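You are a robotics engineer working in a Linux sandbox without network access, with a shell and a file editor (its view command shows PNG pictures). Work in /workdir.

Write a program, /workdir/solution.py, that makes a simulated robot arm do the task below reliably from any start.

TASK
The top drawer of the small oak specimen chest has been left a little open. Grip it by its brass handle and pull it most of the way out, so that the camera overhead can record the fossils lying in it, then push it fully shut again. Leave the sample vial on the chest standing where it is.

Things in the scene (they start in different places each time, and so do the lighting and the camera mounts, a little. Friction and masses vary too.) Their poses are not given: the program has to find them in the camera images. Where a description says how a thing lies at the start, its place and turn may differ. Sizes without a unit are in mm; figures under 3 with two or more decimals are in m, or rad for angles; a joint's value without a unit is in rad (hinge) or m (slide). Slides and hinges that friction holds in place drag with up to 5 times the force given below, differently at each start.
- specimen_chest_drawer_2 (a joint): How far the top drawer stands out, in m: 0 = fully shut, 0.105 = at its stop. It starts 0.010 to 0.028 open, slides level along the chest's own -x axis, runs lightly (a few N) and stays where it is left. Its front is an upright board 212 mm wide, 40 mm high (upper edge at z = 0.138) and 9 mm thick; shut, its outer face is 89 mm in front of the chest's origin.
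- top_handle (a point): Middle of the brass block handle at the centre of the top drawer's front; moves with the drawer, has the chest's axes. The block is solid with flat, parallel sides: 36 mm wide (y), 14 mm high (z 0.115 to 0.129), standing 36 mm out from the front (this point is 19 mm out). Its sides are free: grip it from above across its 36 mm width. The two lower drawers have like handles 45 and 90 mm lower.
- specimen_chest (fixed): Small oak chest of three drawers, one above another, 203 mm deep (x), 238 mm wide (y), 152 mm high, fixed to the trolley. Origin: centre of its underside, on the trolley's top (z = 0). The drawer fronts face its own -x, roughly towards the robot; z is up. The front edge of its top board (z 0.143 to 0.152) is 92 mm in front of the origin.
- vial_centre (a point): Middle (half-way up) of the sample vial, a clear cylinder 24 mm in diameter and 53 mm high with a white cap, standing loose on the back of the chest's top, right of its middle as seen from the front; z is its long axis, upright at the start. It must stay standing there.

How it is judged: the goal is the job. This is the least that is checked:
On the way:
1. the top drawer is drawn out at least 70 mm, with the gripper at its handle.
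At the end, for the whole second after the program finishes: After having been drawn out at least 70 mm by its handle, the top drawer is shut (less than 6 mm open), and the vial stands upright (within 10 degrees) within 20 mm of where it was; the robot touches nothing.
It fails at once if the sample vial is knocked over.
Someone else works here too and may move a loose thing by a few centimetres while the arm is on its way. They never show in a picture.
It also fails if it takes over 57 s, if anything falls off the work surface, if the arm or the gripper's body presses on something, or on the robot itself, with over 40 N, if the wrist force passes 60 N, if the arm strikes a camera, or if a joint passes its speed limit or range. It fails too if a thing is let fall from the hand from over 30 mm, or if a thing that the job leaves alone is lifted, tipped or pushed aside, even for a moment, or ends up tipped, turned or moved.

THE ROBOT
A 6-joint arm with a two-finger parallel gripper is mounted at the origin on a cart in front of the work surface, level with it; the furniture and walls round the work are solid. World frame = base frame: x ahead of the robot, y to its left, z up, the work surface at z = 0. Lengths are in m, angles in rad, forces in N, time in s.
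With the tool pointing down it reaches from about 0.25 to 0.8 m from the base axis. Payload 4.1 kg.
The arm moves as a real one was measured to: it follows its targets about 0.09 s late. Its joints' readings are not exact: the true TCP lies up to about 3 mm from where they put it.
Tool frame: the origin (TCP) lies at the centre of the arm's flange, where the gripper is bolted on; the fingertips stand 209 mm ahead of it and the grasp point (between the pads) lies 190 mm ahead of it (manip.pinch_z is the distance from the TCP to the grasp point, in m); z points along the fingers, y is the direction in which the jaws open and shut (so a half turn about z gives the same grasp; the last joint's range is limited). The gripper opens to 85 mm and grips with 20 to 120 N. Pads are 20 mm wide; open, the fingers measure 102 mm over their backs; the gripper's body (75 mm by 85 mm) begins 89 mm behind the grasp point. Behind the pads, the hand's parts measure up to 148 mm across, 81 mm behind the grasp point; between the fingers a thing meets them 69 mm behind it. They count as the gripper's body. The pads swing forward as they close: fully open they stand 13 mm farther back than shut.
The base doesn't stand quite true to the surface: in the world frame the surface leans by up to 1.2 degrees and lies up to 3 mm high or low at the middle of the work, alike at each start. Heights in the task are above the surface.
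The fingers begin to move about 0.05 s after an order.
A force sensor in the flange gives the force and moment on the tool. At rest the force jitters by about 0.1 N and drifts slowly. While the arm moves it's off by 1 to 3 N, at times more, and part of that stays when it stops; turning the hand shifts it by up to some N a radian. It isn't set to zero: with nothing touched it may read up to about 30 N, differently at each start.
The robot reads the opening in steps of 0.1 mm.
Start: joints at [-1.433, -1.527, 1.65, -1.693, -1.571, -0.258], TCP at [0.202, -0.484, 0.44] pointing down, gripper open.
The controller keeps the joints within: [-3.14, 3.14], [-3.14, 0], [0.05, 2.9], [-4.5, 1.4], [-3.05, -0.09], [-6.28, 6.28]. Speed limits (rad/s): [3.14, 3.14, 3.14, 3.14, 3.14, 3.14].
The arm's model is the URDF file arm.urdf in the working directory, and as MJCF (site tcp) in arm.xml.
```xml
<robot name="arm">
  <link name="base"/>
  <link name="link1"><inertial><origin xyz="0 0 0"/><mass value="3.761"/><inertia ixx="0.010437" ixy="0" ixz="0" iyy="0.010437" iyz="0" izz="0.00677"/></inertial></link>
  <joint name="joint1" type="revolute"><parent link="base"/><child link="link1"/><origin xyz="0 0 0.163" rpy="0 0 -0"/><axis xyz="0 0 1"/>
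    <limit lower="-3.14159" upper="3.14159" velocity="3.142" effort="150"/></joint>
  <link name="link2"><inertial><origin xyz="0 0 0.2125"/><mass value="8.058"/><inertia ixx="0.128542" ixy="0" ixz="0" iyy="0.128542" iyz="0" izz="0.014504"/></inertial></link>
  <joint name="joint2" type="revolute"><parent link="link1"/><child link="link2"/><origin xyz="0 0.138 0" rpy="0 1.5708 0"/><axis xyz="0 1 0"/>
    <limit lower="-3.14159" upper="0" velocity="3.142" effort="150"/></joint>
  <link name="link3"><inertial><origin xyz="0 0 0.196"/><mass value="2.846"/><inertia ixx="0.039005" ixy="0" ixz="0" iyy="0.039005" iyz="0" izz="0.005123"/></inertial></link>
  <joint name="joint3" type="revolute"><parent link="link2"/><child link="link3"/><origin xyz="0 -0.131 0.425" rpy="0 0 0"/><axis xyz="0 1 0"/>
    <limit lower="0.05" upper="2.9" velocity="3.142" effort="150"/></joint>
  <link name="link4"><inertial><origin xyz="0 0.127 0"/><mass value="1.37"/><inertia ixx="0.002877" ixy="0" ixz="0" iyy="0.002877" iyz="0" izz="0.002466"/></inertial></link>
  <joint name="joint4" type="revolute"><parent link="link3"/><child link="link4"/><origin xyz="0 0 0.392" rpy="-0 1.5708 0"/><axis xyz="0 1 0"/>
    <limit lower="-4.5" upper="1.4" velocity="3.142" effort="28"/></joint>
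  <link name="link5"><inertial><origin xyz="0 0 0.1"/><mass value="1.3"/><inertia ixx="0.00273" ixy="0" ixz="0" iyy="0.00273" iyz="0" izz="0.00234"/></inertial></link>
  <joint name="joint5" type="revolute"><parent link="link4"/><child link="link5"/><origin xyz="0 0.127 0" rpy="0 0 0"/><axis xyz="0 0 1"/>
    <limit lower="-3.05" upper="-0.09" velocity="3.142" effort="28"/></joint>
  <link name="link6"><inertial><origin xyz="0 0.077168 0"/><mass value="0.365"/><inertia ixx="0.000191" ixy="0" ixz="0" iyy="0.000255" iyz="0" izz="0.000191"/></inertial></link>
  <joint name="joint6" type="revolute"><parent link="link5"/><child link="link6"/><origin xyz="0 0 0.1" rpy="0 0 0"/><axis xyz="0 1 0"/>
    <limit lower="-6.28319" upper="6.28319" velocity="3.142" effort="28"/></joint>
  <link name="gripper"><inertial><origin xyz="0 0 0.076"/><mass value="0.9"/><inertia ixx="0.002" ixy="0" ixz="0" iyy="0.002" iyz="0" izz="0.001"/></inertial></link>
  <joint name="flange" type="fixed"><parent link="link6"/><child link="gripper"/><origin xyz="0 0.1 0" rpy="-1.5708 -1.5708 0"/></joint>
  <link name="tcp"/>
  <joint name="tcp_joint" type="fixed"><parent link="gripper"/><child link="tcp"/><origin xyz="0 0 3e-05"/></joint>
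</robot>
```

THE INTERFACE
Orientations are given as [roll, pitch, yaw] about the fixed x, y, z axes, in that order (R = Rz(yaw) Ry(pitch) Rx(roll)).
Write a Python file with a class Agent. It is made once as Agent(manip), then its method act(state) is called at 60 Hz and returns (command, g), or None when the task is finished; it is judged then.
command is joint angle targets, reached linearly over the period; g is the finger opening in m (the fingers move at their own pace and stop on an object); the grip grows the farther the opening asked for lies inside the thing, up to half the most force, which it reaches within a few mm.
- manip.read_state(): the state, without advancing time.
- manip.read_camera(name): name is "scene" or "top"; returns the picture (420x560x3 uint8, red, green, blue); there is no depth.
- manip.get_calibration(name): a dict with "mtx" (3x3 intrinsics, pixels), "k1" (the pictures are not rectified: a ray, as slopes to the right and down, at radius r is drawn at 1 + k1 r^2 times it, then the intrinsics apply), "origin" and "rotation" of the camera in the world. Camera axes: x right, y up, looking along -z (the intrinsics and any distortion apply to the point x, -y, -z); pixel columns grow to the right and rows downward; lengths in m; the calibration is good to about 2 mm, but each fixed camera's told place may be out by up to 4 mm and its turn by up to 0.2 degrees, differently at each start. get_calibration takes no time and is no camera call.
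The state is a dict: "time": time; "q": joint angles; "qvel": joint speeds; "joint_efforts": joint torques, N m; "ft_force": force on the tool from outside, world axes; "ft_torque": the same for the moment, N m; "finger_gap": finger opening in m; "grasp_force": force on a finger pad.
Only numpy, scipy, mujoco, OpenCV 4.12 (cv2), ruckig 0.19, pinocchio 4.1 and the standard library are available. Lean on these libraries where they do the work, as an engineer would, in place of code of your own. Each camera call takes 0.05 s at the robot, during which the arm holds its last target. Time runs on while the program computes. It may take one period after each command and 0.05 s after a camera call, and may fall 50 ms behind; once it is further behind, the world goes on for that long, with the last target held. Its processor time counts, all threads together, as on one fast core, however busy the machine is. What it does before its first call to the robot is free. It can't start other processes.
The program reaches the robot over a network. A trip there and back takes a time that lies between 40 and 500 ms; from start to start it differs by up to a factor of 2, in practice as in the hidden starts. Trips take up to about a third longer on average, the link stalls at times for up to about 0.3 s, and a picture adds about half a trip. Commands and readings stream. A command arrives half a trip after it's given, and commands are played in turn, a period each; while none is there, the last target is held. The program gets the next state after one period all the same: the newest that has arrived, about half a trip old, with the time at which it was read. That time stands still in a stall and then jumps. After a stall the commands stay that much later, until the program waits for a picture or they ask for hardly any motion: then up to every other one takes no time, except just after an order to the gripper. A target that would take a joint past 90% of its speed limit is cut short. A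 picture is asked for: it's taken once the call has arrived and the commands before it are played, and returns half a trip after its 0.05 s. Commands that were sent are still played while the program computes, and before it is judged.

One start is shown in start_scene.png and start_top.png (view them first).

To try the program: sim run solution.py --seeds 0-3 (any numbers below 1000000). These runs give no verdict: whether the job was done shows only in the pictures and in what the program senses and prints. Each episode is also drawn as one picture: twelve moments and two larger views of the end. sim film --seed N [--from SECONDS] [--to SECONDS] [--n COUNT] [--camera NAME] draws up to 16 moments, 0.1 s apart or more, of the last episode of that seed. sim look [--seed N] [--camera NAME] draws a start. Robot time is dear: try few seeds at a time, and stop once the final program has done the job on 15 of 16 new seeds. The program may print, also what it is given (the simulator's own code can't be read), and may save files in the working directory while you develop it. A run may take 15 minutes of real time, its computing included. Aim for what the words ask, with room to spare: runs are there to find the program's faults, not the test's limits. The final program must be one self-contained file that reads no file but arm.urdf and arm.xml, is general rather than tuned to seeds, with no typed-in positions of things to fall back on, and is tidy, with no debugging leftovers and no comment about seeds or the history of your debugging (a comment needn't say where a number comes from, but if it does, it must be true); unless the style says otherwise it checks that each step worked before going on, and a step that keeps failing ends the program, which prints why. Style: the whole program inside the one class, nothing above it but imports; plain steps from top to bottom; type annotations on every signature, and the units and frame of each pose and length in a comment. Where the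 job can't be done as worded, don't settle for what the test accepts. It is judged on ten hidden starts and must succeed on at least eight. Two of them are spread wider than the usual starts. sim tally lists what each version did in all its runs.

View /workdir/start_scene.png

View /workdir/start_top.png

```bash
cd /workdir; ls -la; cat arm.xml; sim --help; sim run --help; sim look --help; sim film --help; nproc
```

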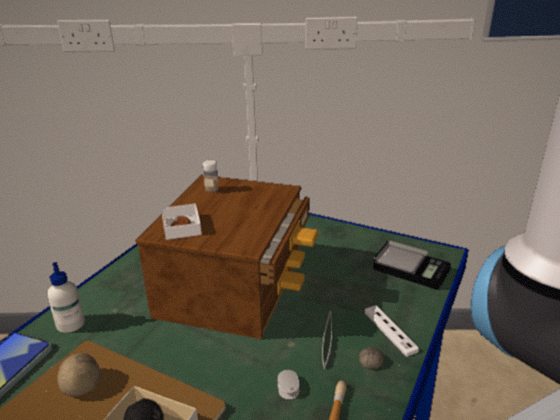

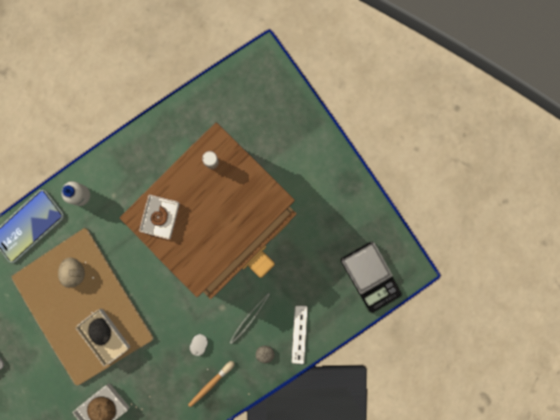

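```text
total 664
drwxr-xr-x  3 agent agent   4096 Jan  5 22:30 .
drwxr-xr-x 23 root  root    4096 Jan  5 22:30 ..
-rw-r--r--  1 agent agent   2852 Jan  1  1970 arm.urdf
-rw-r--r--  1 agent agent   1907 Jan  1  1970 arm.xml
drwxr-xr-x  2 agent agent   4096 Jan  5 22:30 pics
-rw-r--r--  1 agent agent 396069 Jan  1  1970 start_scene.png
-rw-r--r--  1 agent agent 259241 Jan  1  1970 start_top.png
<mujoco model="arm">
  <compiler angle="radian" eulerseq="XYZ"/>
  <worldbody>
    <body name="link1" pos="0 0 0.163" euler="0 0 -0">
      <joint name="joint1" axis="0 0 1" range="-3.14159 3.14159" armature="2.92"/>
      <inertial pos="0 0 0" mass="3.761" fullinertia="0.010437 0.010437 0.00677 0 0 0"/>
      <body name="link2" pos="0 0.138 0" euler="0 1.5708 0">
        <joint name="joint2" axis="0 1 0" range="-3.14159 0" armature="2.92"/>
        <inertial pos="0 0 0.2125" mass="8.058" fullinertia="0.128542 0.128542 0.014504 0 0 0"/>
        <body name="link3" pos="0 -0.131 0.425" euler="0 0 0">
          <joint name="joint3" axis="0 1 0" range="0.05 2.9" armature="2.59"/>
          <inertial pos="0 0 0.196" mass="2.846" fullinertia="0.039005 0.039005 0.005123 0 0 0"/>
          <body name="link4" pos="0 0 0.392" euler="-0 1.5708 0">
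            <joint name="joint4" axis="0 1 0" range="-4.5 1.4" armature="0.303"/>
            <inertial pos="0 0.127 0" mass="1.37" fullinertia="0.002877 0.002877 0.002466 0 0 0"/>
            <body name="link5" pos="0 0.127 0" euler="0 0 0">
              <joint name="joint5" axis="0 0 1" range="-3.05 -0.09" armature="0.298"/>
              <inertial pos="0 0 0.1" mass="1.3" fullinertia="0.00273 0.00273 0.00234 0 0 0"/>
              <body name="link6" pos="0 0 0.1" euler="0 0 0">
                <joint name="joint6" axis="0 1 0" range="-6.28319 6.28319" armature="0.292"/>
                <inertial pos="0 0.077168 0" mass="0.365" fullinertia="0.000191 0.000255 0.000191 0 0 0"/>
                <body name="gripper" pos="0 0.1 0" euler="-1.5708 -1.5708 0">
                  <inertial pos="0 0 0.076" mass="0.9" diaginertia="0.002 0.002 0.001"/>
                  <site name="tcp" pos="0 0 3e-05"/>
                </body>
              </body>
            </body>
          </body>
        </body>
      </body>
    </body>
  </worldbody>
</mujoco>usage: sim [-h] {run,look,film,tally} ...

positional arguments:
  {run,look,film,tally}

options:
  -h, --help            show this help message and exit
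usage: sim run [-h] [--seeds SEEDS] [--film] program

positional arguments:
  program

options:
  -h, --help     show this help message and exit
  --seeds SEEDS
  --film
usage: sim look [-h] [--seed SEED] [--camera CAMERA]

options:
  -h, --help       show this help message and exit
  --seed SEED
  --camera CAMERA
usage: sim film [-h] [--seed SEED] [--from START] [--to STOP] [--n N]
                [--camera CAMERA]

options:
  -h, --help       show this help message and exit
  --seed SEED
  --from START
  --to STOP
  --n N
  --camera CAMERA
4
```

```bash
cd /workdir; mkdir -p data; cat > grab.py <<'E'
import numpy as np, pickle, os, hashlib
class Agent:
    def __init__(self, manip):
        self.m=manip
    def act(self, s):
        d={'state':s,'pinch':self.m.pinch_z}
        for n in ('top','scene'):
            d[n]=self.m.read_camera(n); d[n+'_cal']=self.m.get_calibration(n)
        h=hashlib.md5(d['top'].tobytes()).hexdigest()[:6]
        pickle.dump(d,open(f'data/{h}.pkl','wb'))
        print('FILE',h, s['time'], self.m.read_state()['time'])
        return None
E
time sim run grab.py --seeds 0-15 | tee grab.log; ls data pics
```

```text
seed 0: ran (2.19 s)
  peaks (forces smoothed over 0.04 s; joint_speed as a share of its limit): {'wrist_N': 0.02, 'joint_speed': 0.0}
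  printed:
    FILE f1d1ba 0.0 0.75
seed 1: ran (2.38 s)
  peaks (forces smoothed over 0.04 s; joint_speed as a share of its limit): {'wrist_N': 0.02, 'joint_speed': 0.0}
  printed:
    FILE 377a77 0.0 0.8583
seed 2: ran (2.49 s)
  peaks (forces smoothed over 0.04 s; joint_speed as a share of its limit): {'wrist_N': 0.02, 'joint_speed': 0.0}
  printed:
    FILE 625407 0.0 1.0167
seed 3: ran (2.54 s)
  peaks (forces smoothed over 0.04 s; joint_speed as a share of its limit): {'wrist_N': 0.02, 'joint_speed': 0.0}
  printed:
    FILE a9b85e 0.0 1.025
seed 4: ran (2.61 s)
  peaks (forces smoothed over 0.04 s; joint_speed as a share of its limit): {'wrist_N': 0.02, 'joint_speed': 0.0}
  printed:
    FILE ea0d78 0.0 1.1417
seed 5: ran (2.23 s)
  peaks (forces smoothed over 0.04 s; joint_speed as a share of its limit): {'wrist_N': 0.02, 'joint_speed': 0.0}
  printed:
    FILE 321a54 0.0 0.8167
seed 6: ran (2.03 s)
  peaks (forces smoothed over 0.04 s; joint_speed as a share of its limit): {'wrist_N': 0.02, 'joint_speed': 0.0}
  printed:
    FILE e43328 0.0 0.6333
seed 7: ran (2.38 s)
  peaks (forces smoothed over 0.04 s; joint_speed as a share of its limit): {'wrist_N': 0.02, 'joint_speed': 0.0}
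  printed:
    FILE c58c24 0.0 0.9167
seed 8: ran (2.09 s)
  peaks (forces smoothed over 0.04 s; joint_speed as a share of its limit): {'wrist_N': 0.02, 'joint_speed': 0.0}
  printed:
    FILE 591272 0.0 0.6667
seed 9: ran (2.36 s)
  peaks (forces smoothed over 0.04 s; joint_speed as a share of its limit): {'wrist_N': 0.02, 'joint_speed': 0.0}
  printed:
    FILE 5d053c 0.0 0.925
seed 10: ran (2.08 s)
  peaks (forces smoothed over 0.04 s; joint_speed as a share of its limit): {'wrist_N': 0.02, 'joint_speed': 0.0}
  printed:
    FILE b0bf03 0.0 0.6667
seed 11: ran (2.29 s)
  peaks (forces smoothed over 0.04 s; joint_speed as a share of its limit): {'wrist_N': 0.02, 'joint_speed': 0.0}
  printed:
    FILE 37df82 0.0 0.7917
seed 12: ran (2.38 s)
  peaks (forces smoothed over 0.04 s; joint_speed as a share of its limit): {'wrist_N': 0.02, 'joint_speed': 0.0}
  printed:
    FILE 11490d 0.0 0.9083
seed 13: ran (2.04 s)
  peaks (forces smoothed over 0.04 s; joint_speed as a share of its limit): {'wrist_N': 0.02, 'joint_speed': 0.0}
  printed:
    FILE 8acd13 0.0 0.5917
seed 14: ran (2.18 s)
  peaks (forces smoothed over 0.04 s; joint_speed as a share of its limit): {'wrist_N': 0.02, 'joint_speed': 0.0}
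  printed:
    FILE 4f2daa 0.0 0.725
seed 15: ran (2.13 s)
  peaks (forces smoothed over 0.04 s; joint_speed as a share of its limit): {'wrist_N': 0.02, 'joint_speed': 0.0}
  printed:
    FILE dc3a47 0.0 0.6833
16 run
data:
11490d.pkl
321a54.pkl
377a77.pkl
37df82.pkl
4f2daa.pkl
591272.pkl
5d053c.pkl
625407.pkl
8acd13.pkl
a9b85e.pkl
b0bf03.pkl
c58c24.pkl
dc3a47.pkl
e43328.pkl
ea0d78.pkl
f1d1ba.pkl

pics:

real	0m15.586s
user	0m0.028s
sys	0m0.003s
```

```bash
cd /workdir; i=0; for h in $(grep FILE grab.log | awk '{print $2}'); do mv data/$h.pkl data/s$i.pkl; i=$((i+1)); done
cat > mont.py <<'E'
import pickle, numpy as np, cv2
np.set_printoptions(precision=4,suppress=True)
D=[pickle.load(open(f'data/s{i}.pkl','rb')) for i in range(16)]
for i in (0,1,2): print(D[i]['top_cal'],D[i]['scene_cal'])
print(D[0]['state'],D[0]['pinch'])
for n in('top','scene'):
    cv2.imwrite(f'm_{n}.png',np.vstack([np.hstack([D[4*r+c][n] for c in range(4)]) for r in range(4)])[...,::-1])
E
python mont.py || python3 mont.py
```

View /workdir/m_top.png

View /workdir/m_scene.png

```text
{'mtx': array([[753.3001,   0.    , 268.4246],
       [  0.    , 753.3001, 211.589 ],
       [  0.    ,   0.    ,   1.    ]]), 'k1': -0.393052369242427, 'origin': array([0.4932, 0.1417, 1.44  ]), 'rotation': array([ 0.0692,  0.0033, -1.5667])} {'mtx': array([[527.4121,   0.    , 280.3124],
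       [  0.    , 527.4121, 210.9628],
       [  0.    ,   0.    ,   1.    ]]), 'k1': 0.057948336200418775, 'origin': array([-0.1165,  0.4846,  0.5437]), 'rotation': array([ 1.07  ,  0.0387, -2.0964])}
{'mtx': array([[753.3001,   0.    , 268.4246],
       [  0.    , 753.3001, 211.589 ],
       [  0.    ,   0.    ,   1.    ]]), 'k1': -0.393052369242427, 'origin': array([0.4955, 0.1302, 1.4371]), 'rotation': array([ 0.0445, -0.002 , -1.5903])} {'mtx': array([[527.4121,   0.    , 280.3124],
       [  0.    , 527.4121, 210.9628],
       [  0.    ,   0.    ,   1.    ]]), 'k1': 0.057948336200418775, 'origin': array([-0.1012,  0.5024,  0.5486]), 'rotation': array([ 1.0706,  0.0178, -2.0555])}
{'mtx': array([[753.3001,   0.    , 268.4246],
       [  0.    , 753.3001, 211.589 ],
       [  0.    ,   0.    ,   1.    ]]), 'k1': -0.393052369242427, 'origin': array([0.4795, 0.1235, 1.4634]), 'rotation': array([ 0.0657,  0.0093, -1.5998])} {'mtx': array([[527.4121,   0.    , 280.3124],
       [  0.    , 527.4121, 210.9628],
       [  0.    ,   0.    ,   1.    ]]), 'k1': 0.057948336200418775, 'origin': array([-0.1207,  0.4826,  0.5541]), 'rotation': array([ 1.0634,  0.0116, -2.0687])}
{'time': 0.0, 'q': array([-1.4331, -1.5271,  1.6497, -1.6932, -1.5708, -0.2582]), 'qvel': array([ 0.0005, -0.0004, -0.0014, -0.0005, -0.0014, -0.0004]), 'joint_efforts': array([ -0.5193, -24.8761, -22.9583,  -2.525 ,  -0.0343,   0.0035]), 'ft_force': array([  5.0974,   9.4172, -15.7496]), 'ft_torque': array([ 0.2999, -0.024 ,  0.0836]), 'grasp_force': 0.0, 'finger_gap': 0.08542799999999999} 0.1897
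```

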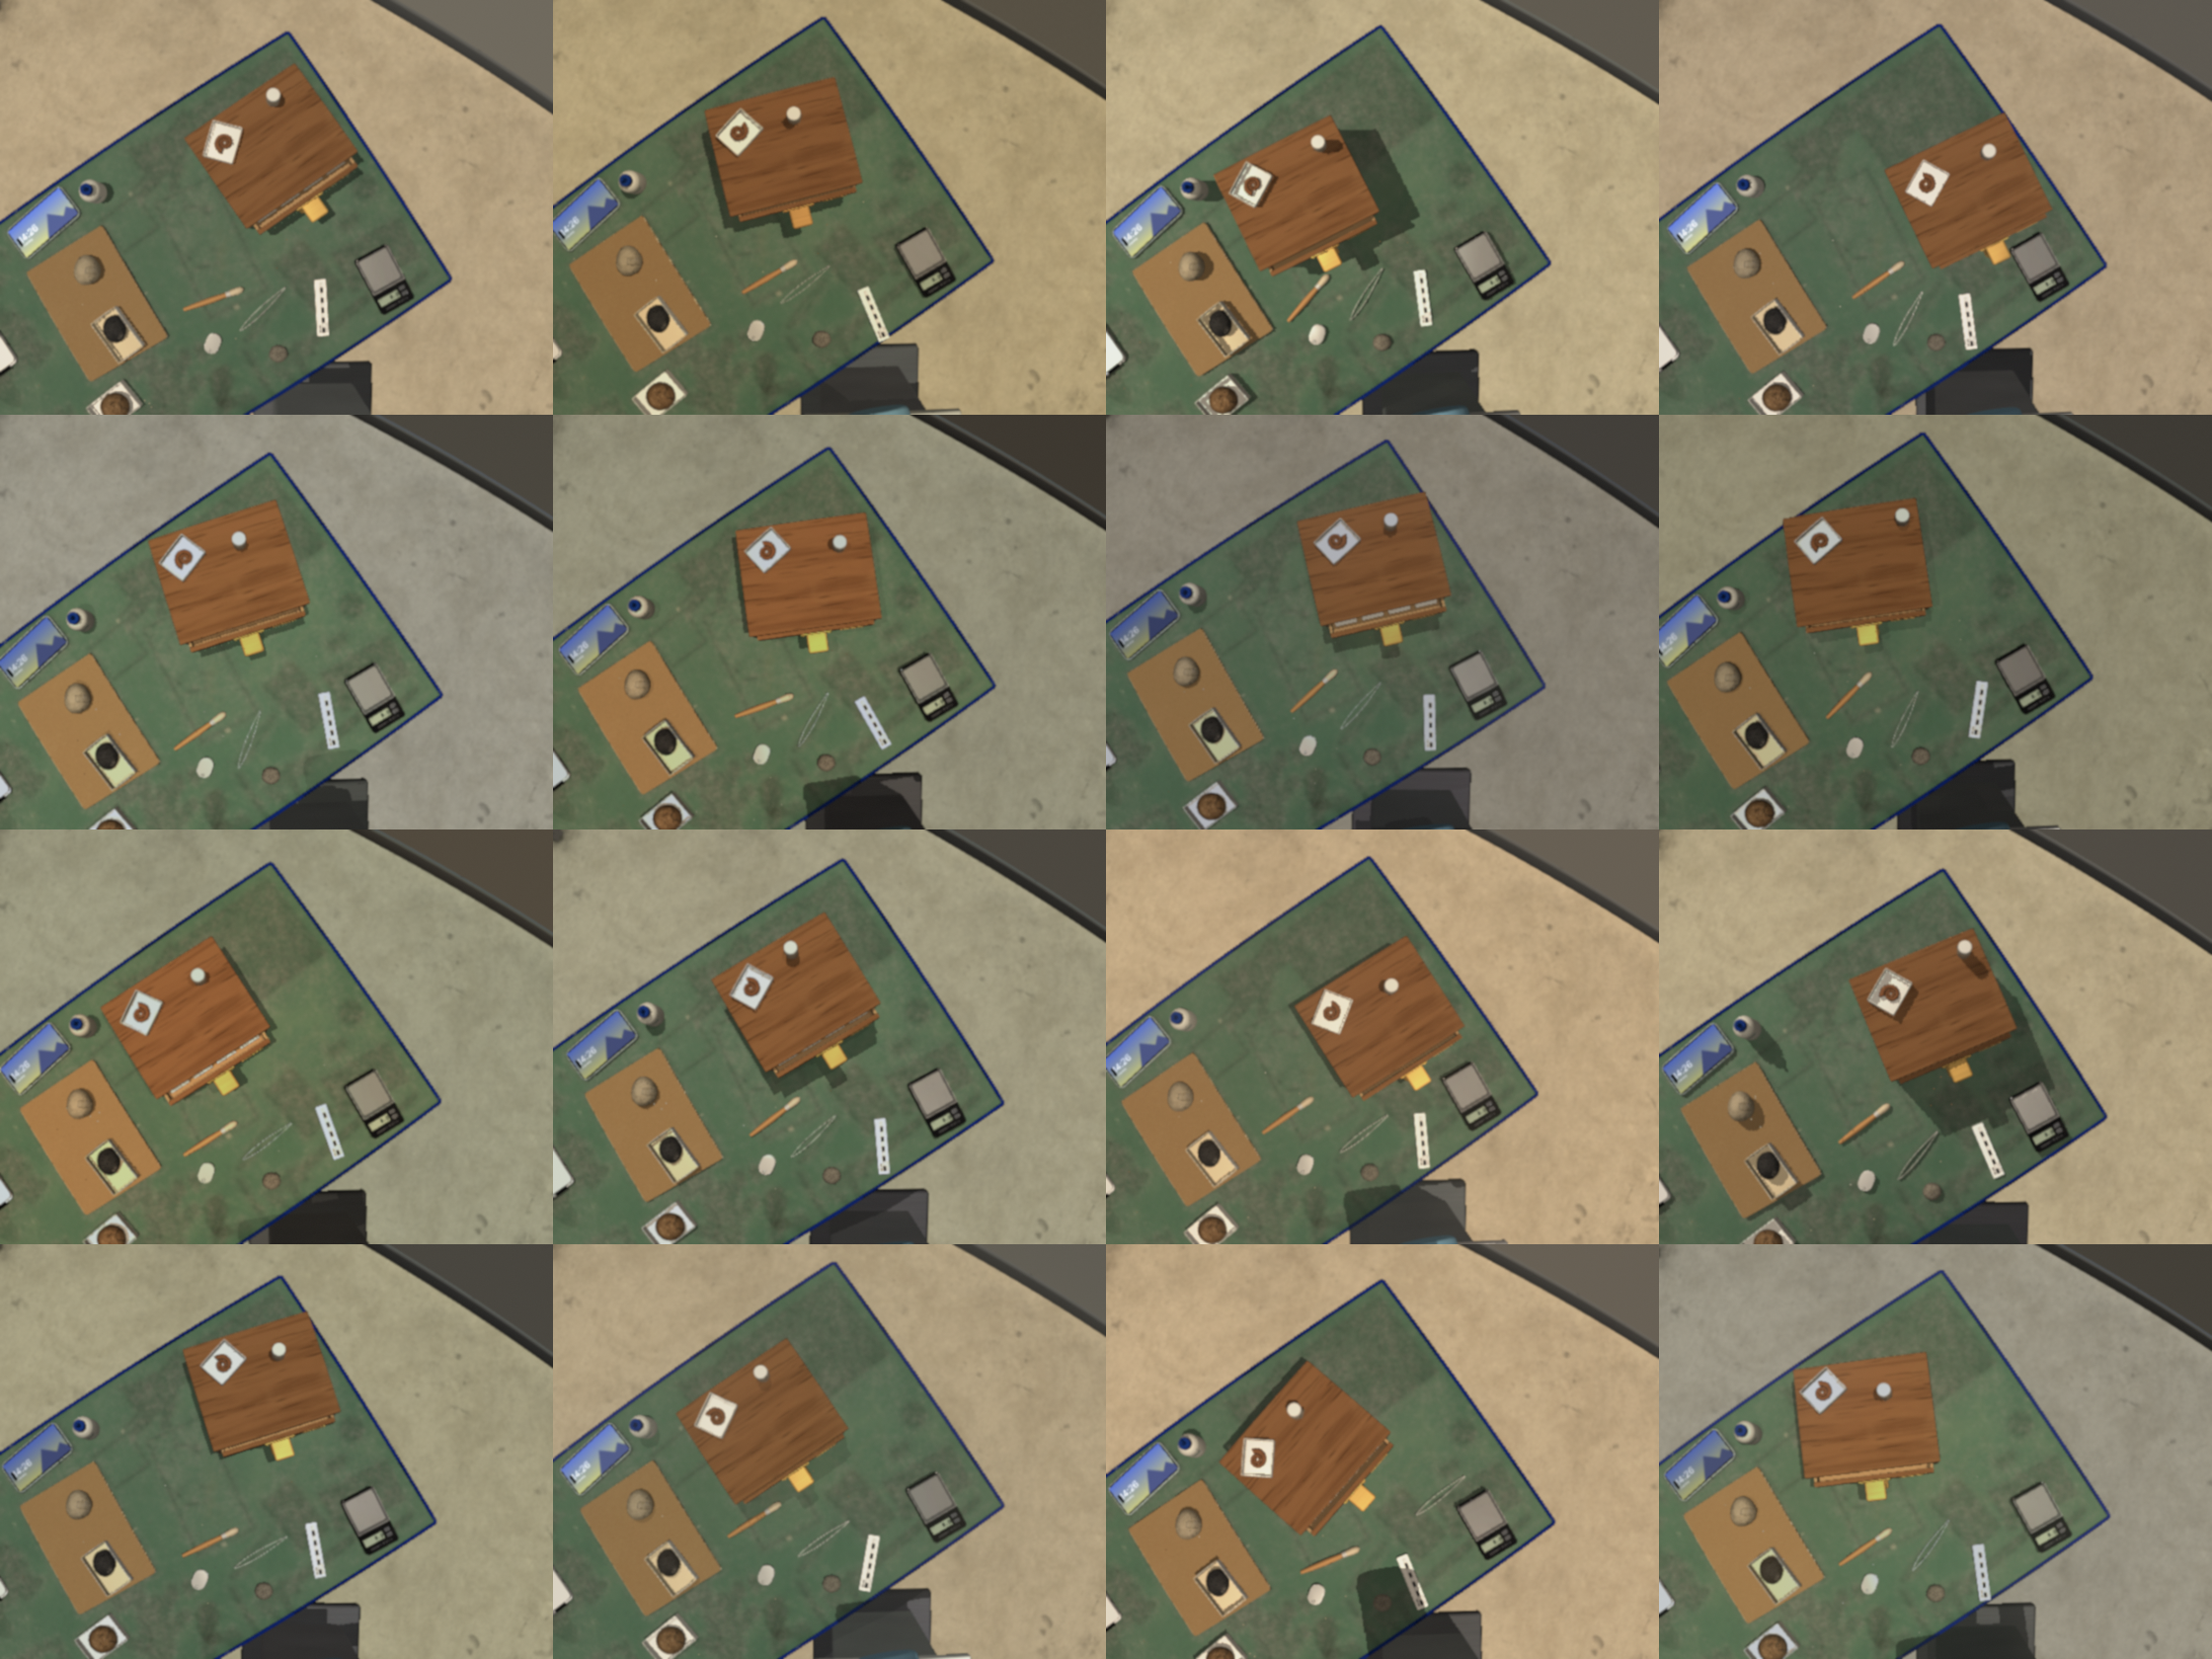

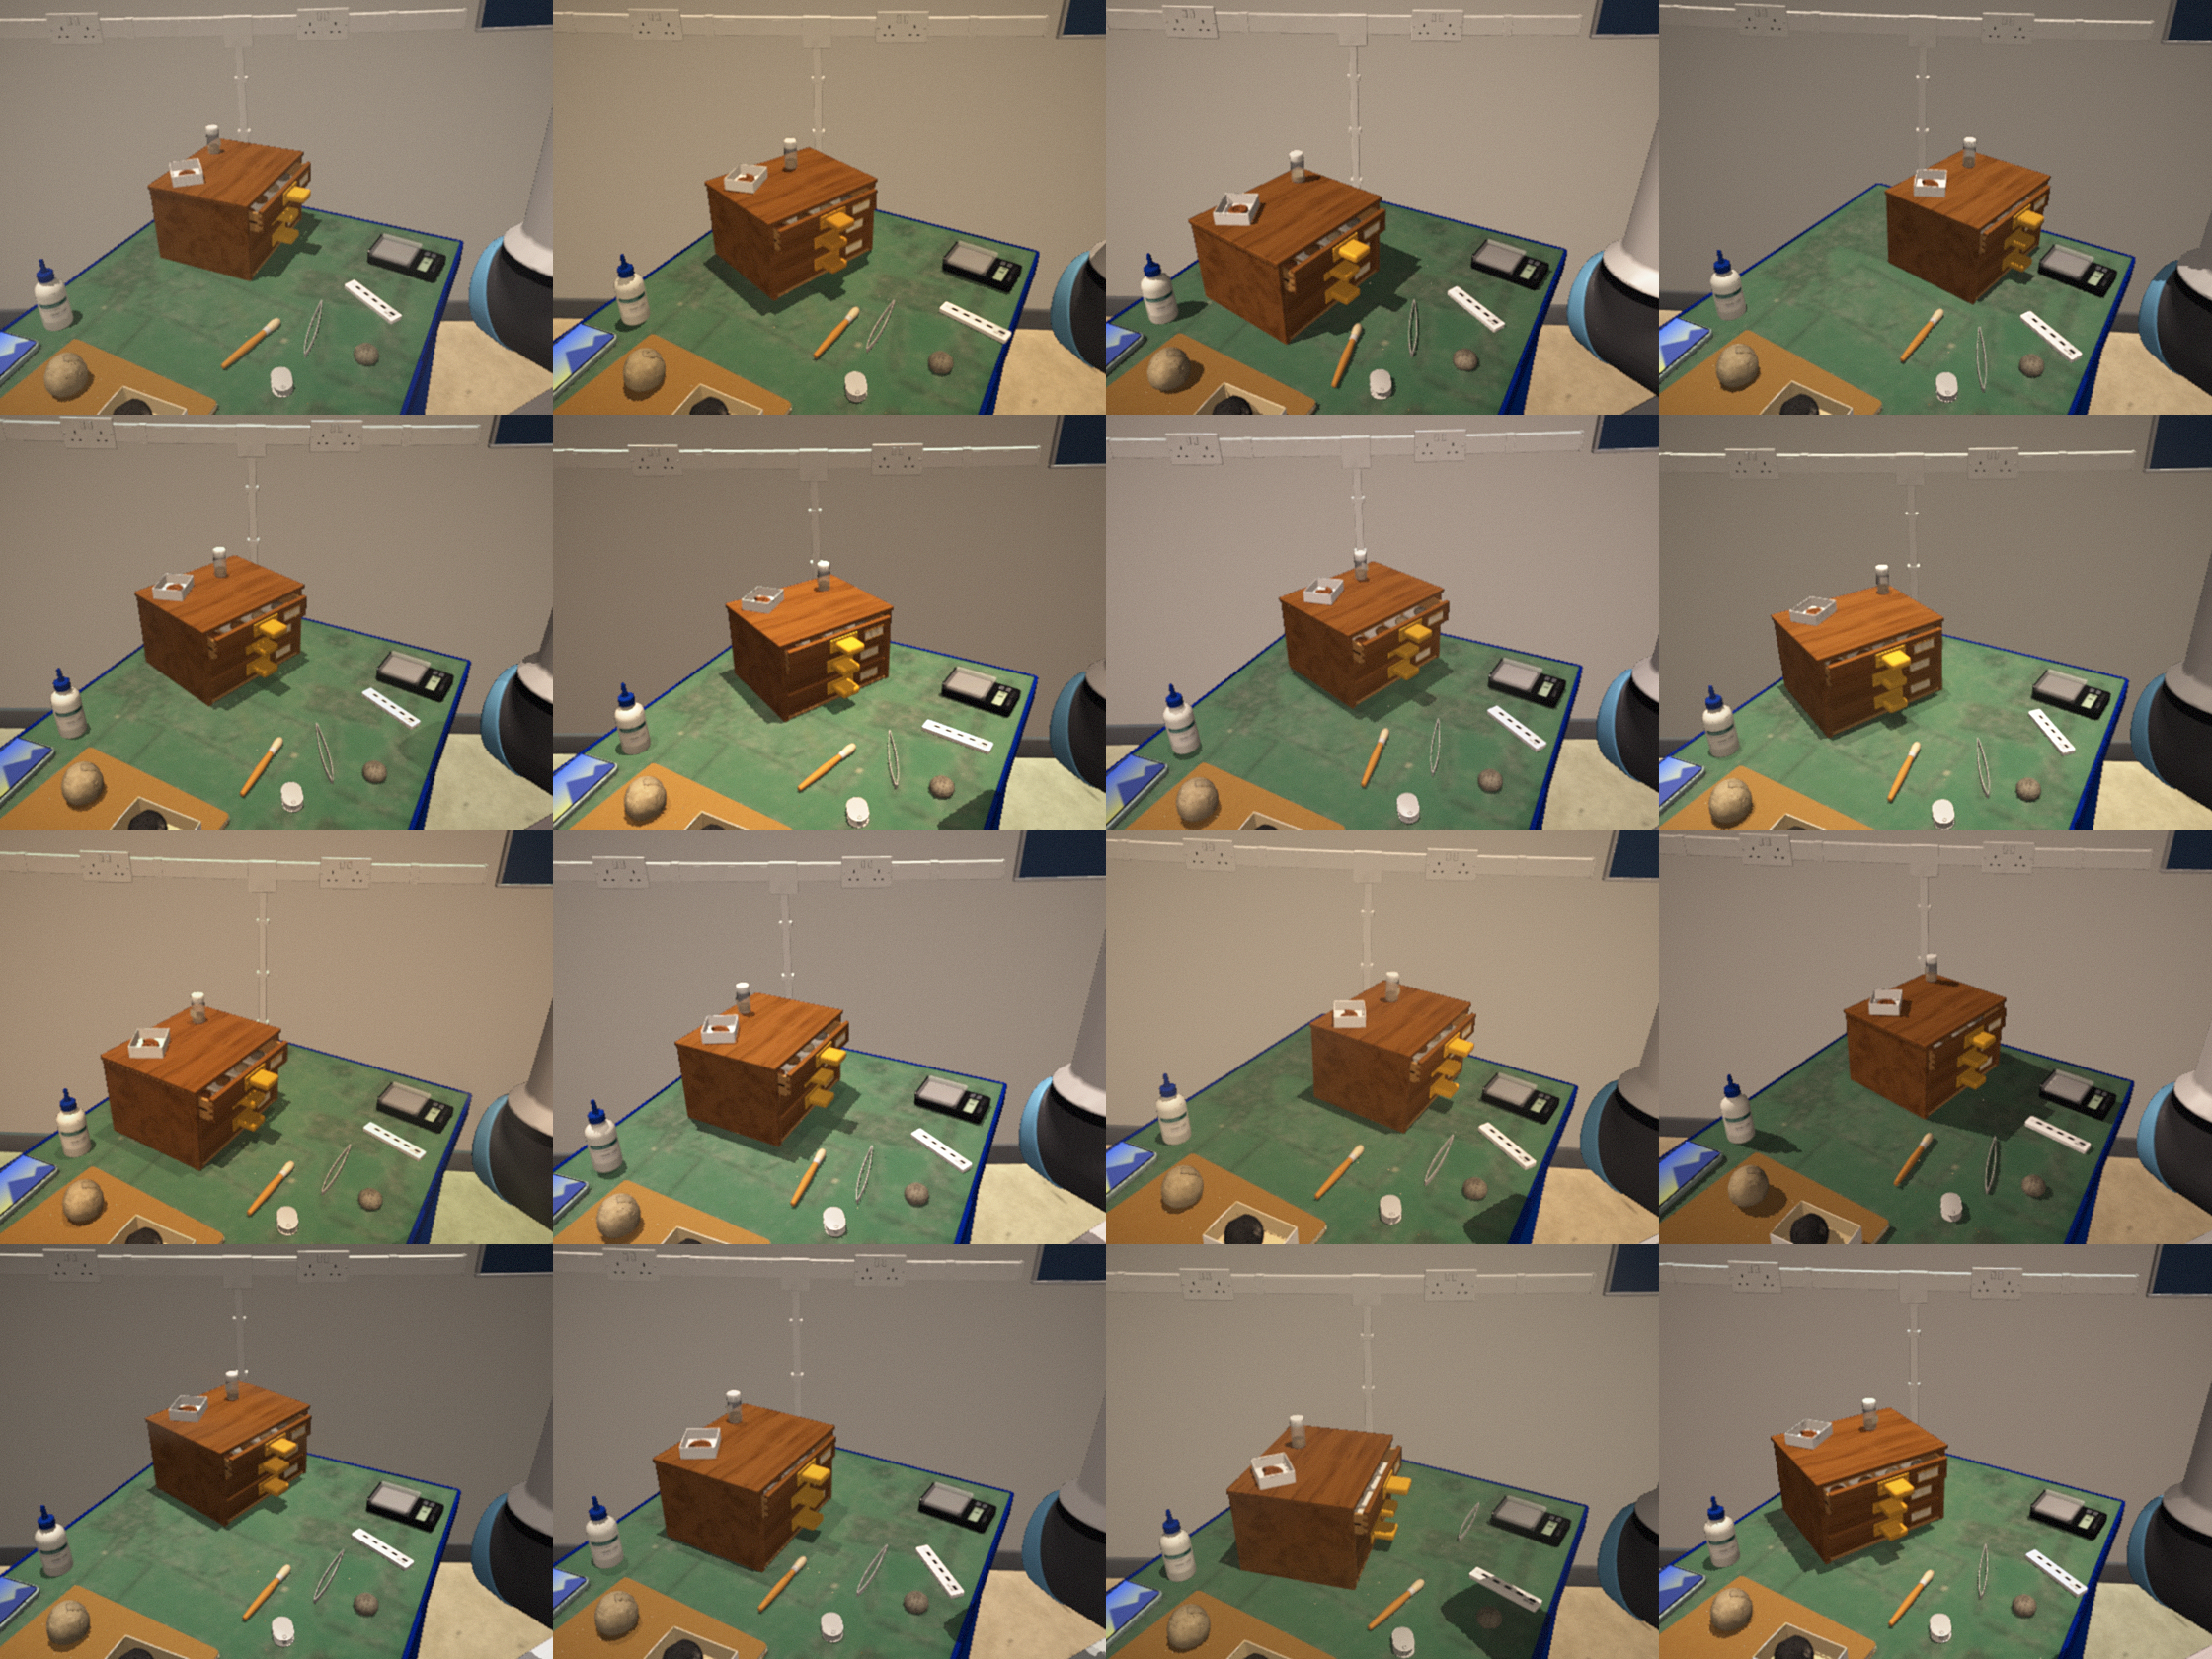

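```bash
cd /workdir; cat > zoom.py <<'E'
import pickle, numpy as np, cv2
from scipy.spatial.transform import Rotation as Ro
D=[pickle.load(open(f'data/s{i}.pkl','rb')) for i in range(16)]
def proj(c,P):
    R=Ro.from_euler('xyz',c['rotation']).as_matrix()
    p=(P-c['origin'])@R; s=np.stack([p[...,0],-p[...,1]],-1)/-p[...,2:]
    s=s*(1+c['k1']*(s**2).sum(-1,keepdims=True))
    return s*np.diag(c['mtx'])[:2]+c['mtx'][:2,2]
rows=[]
for i,(a,b),(c,d) in [(0,(280,150),(235,210)),(3,(310,190),(315,220)),(11,(280,180),(270,210)),(14,(205,205),(210,260))]:
    t=D[i]['top'][b-100:b+100,a-100:a+100]; s=D[i]['scene'][d-100:d+100,c-100:c+100]
    rows.append(np.vstack([cv2.resize(x,None,fx=4,fy=4,interpolation=cv2.INTER_CUBIC) for x in (t,s)]))
cv2.imwrite('z1.png',np.hstack(rows[:2])[...,::-1]);cv2.imwrite('z2.png',np.hstack(rows[2:])[...,::-1])
E
python zoom.py
```

View /workdir/z1.png

View /workdir/z2.png

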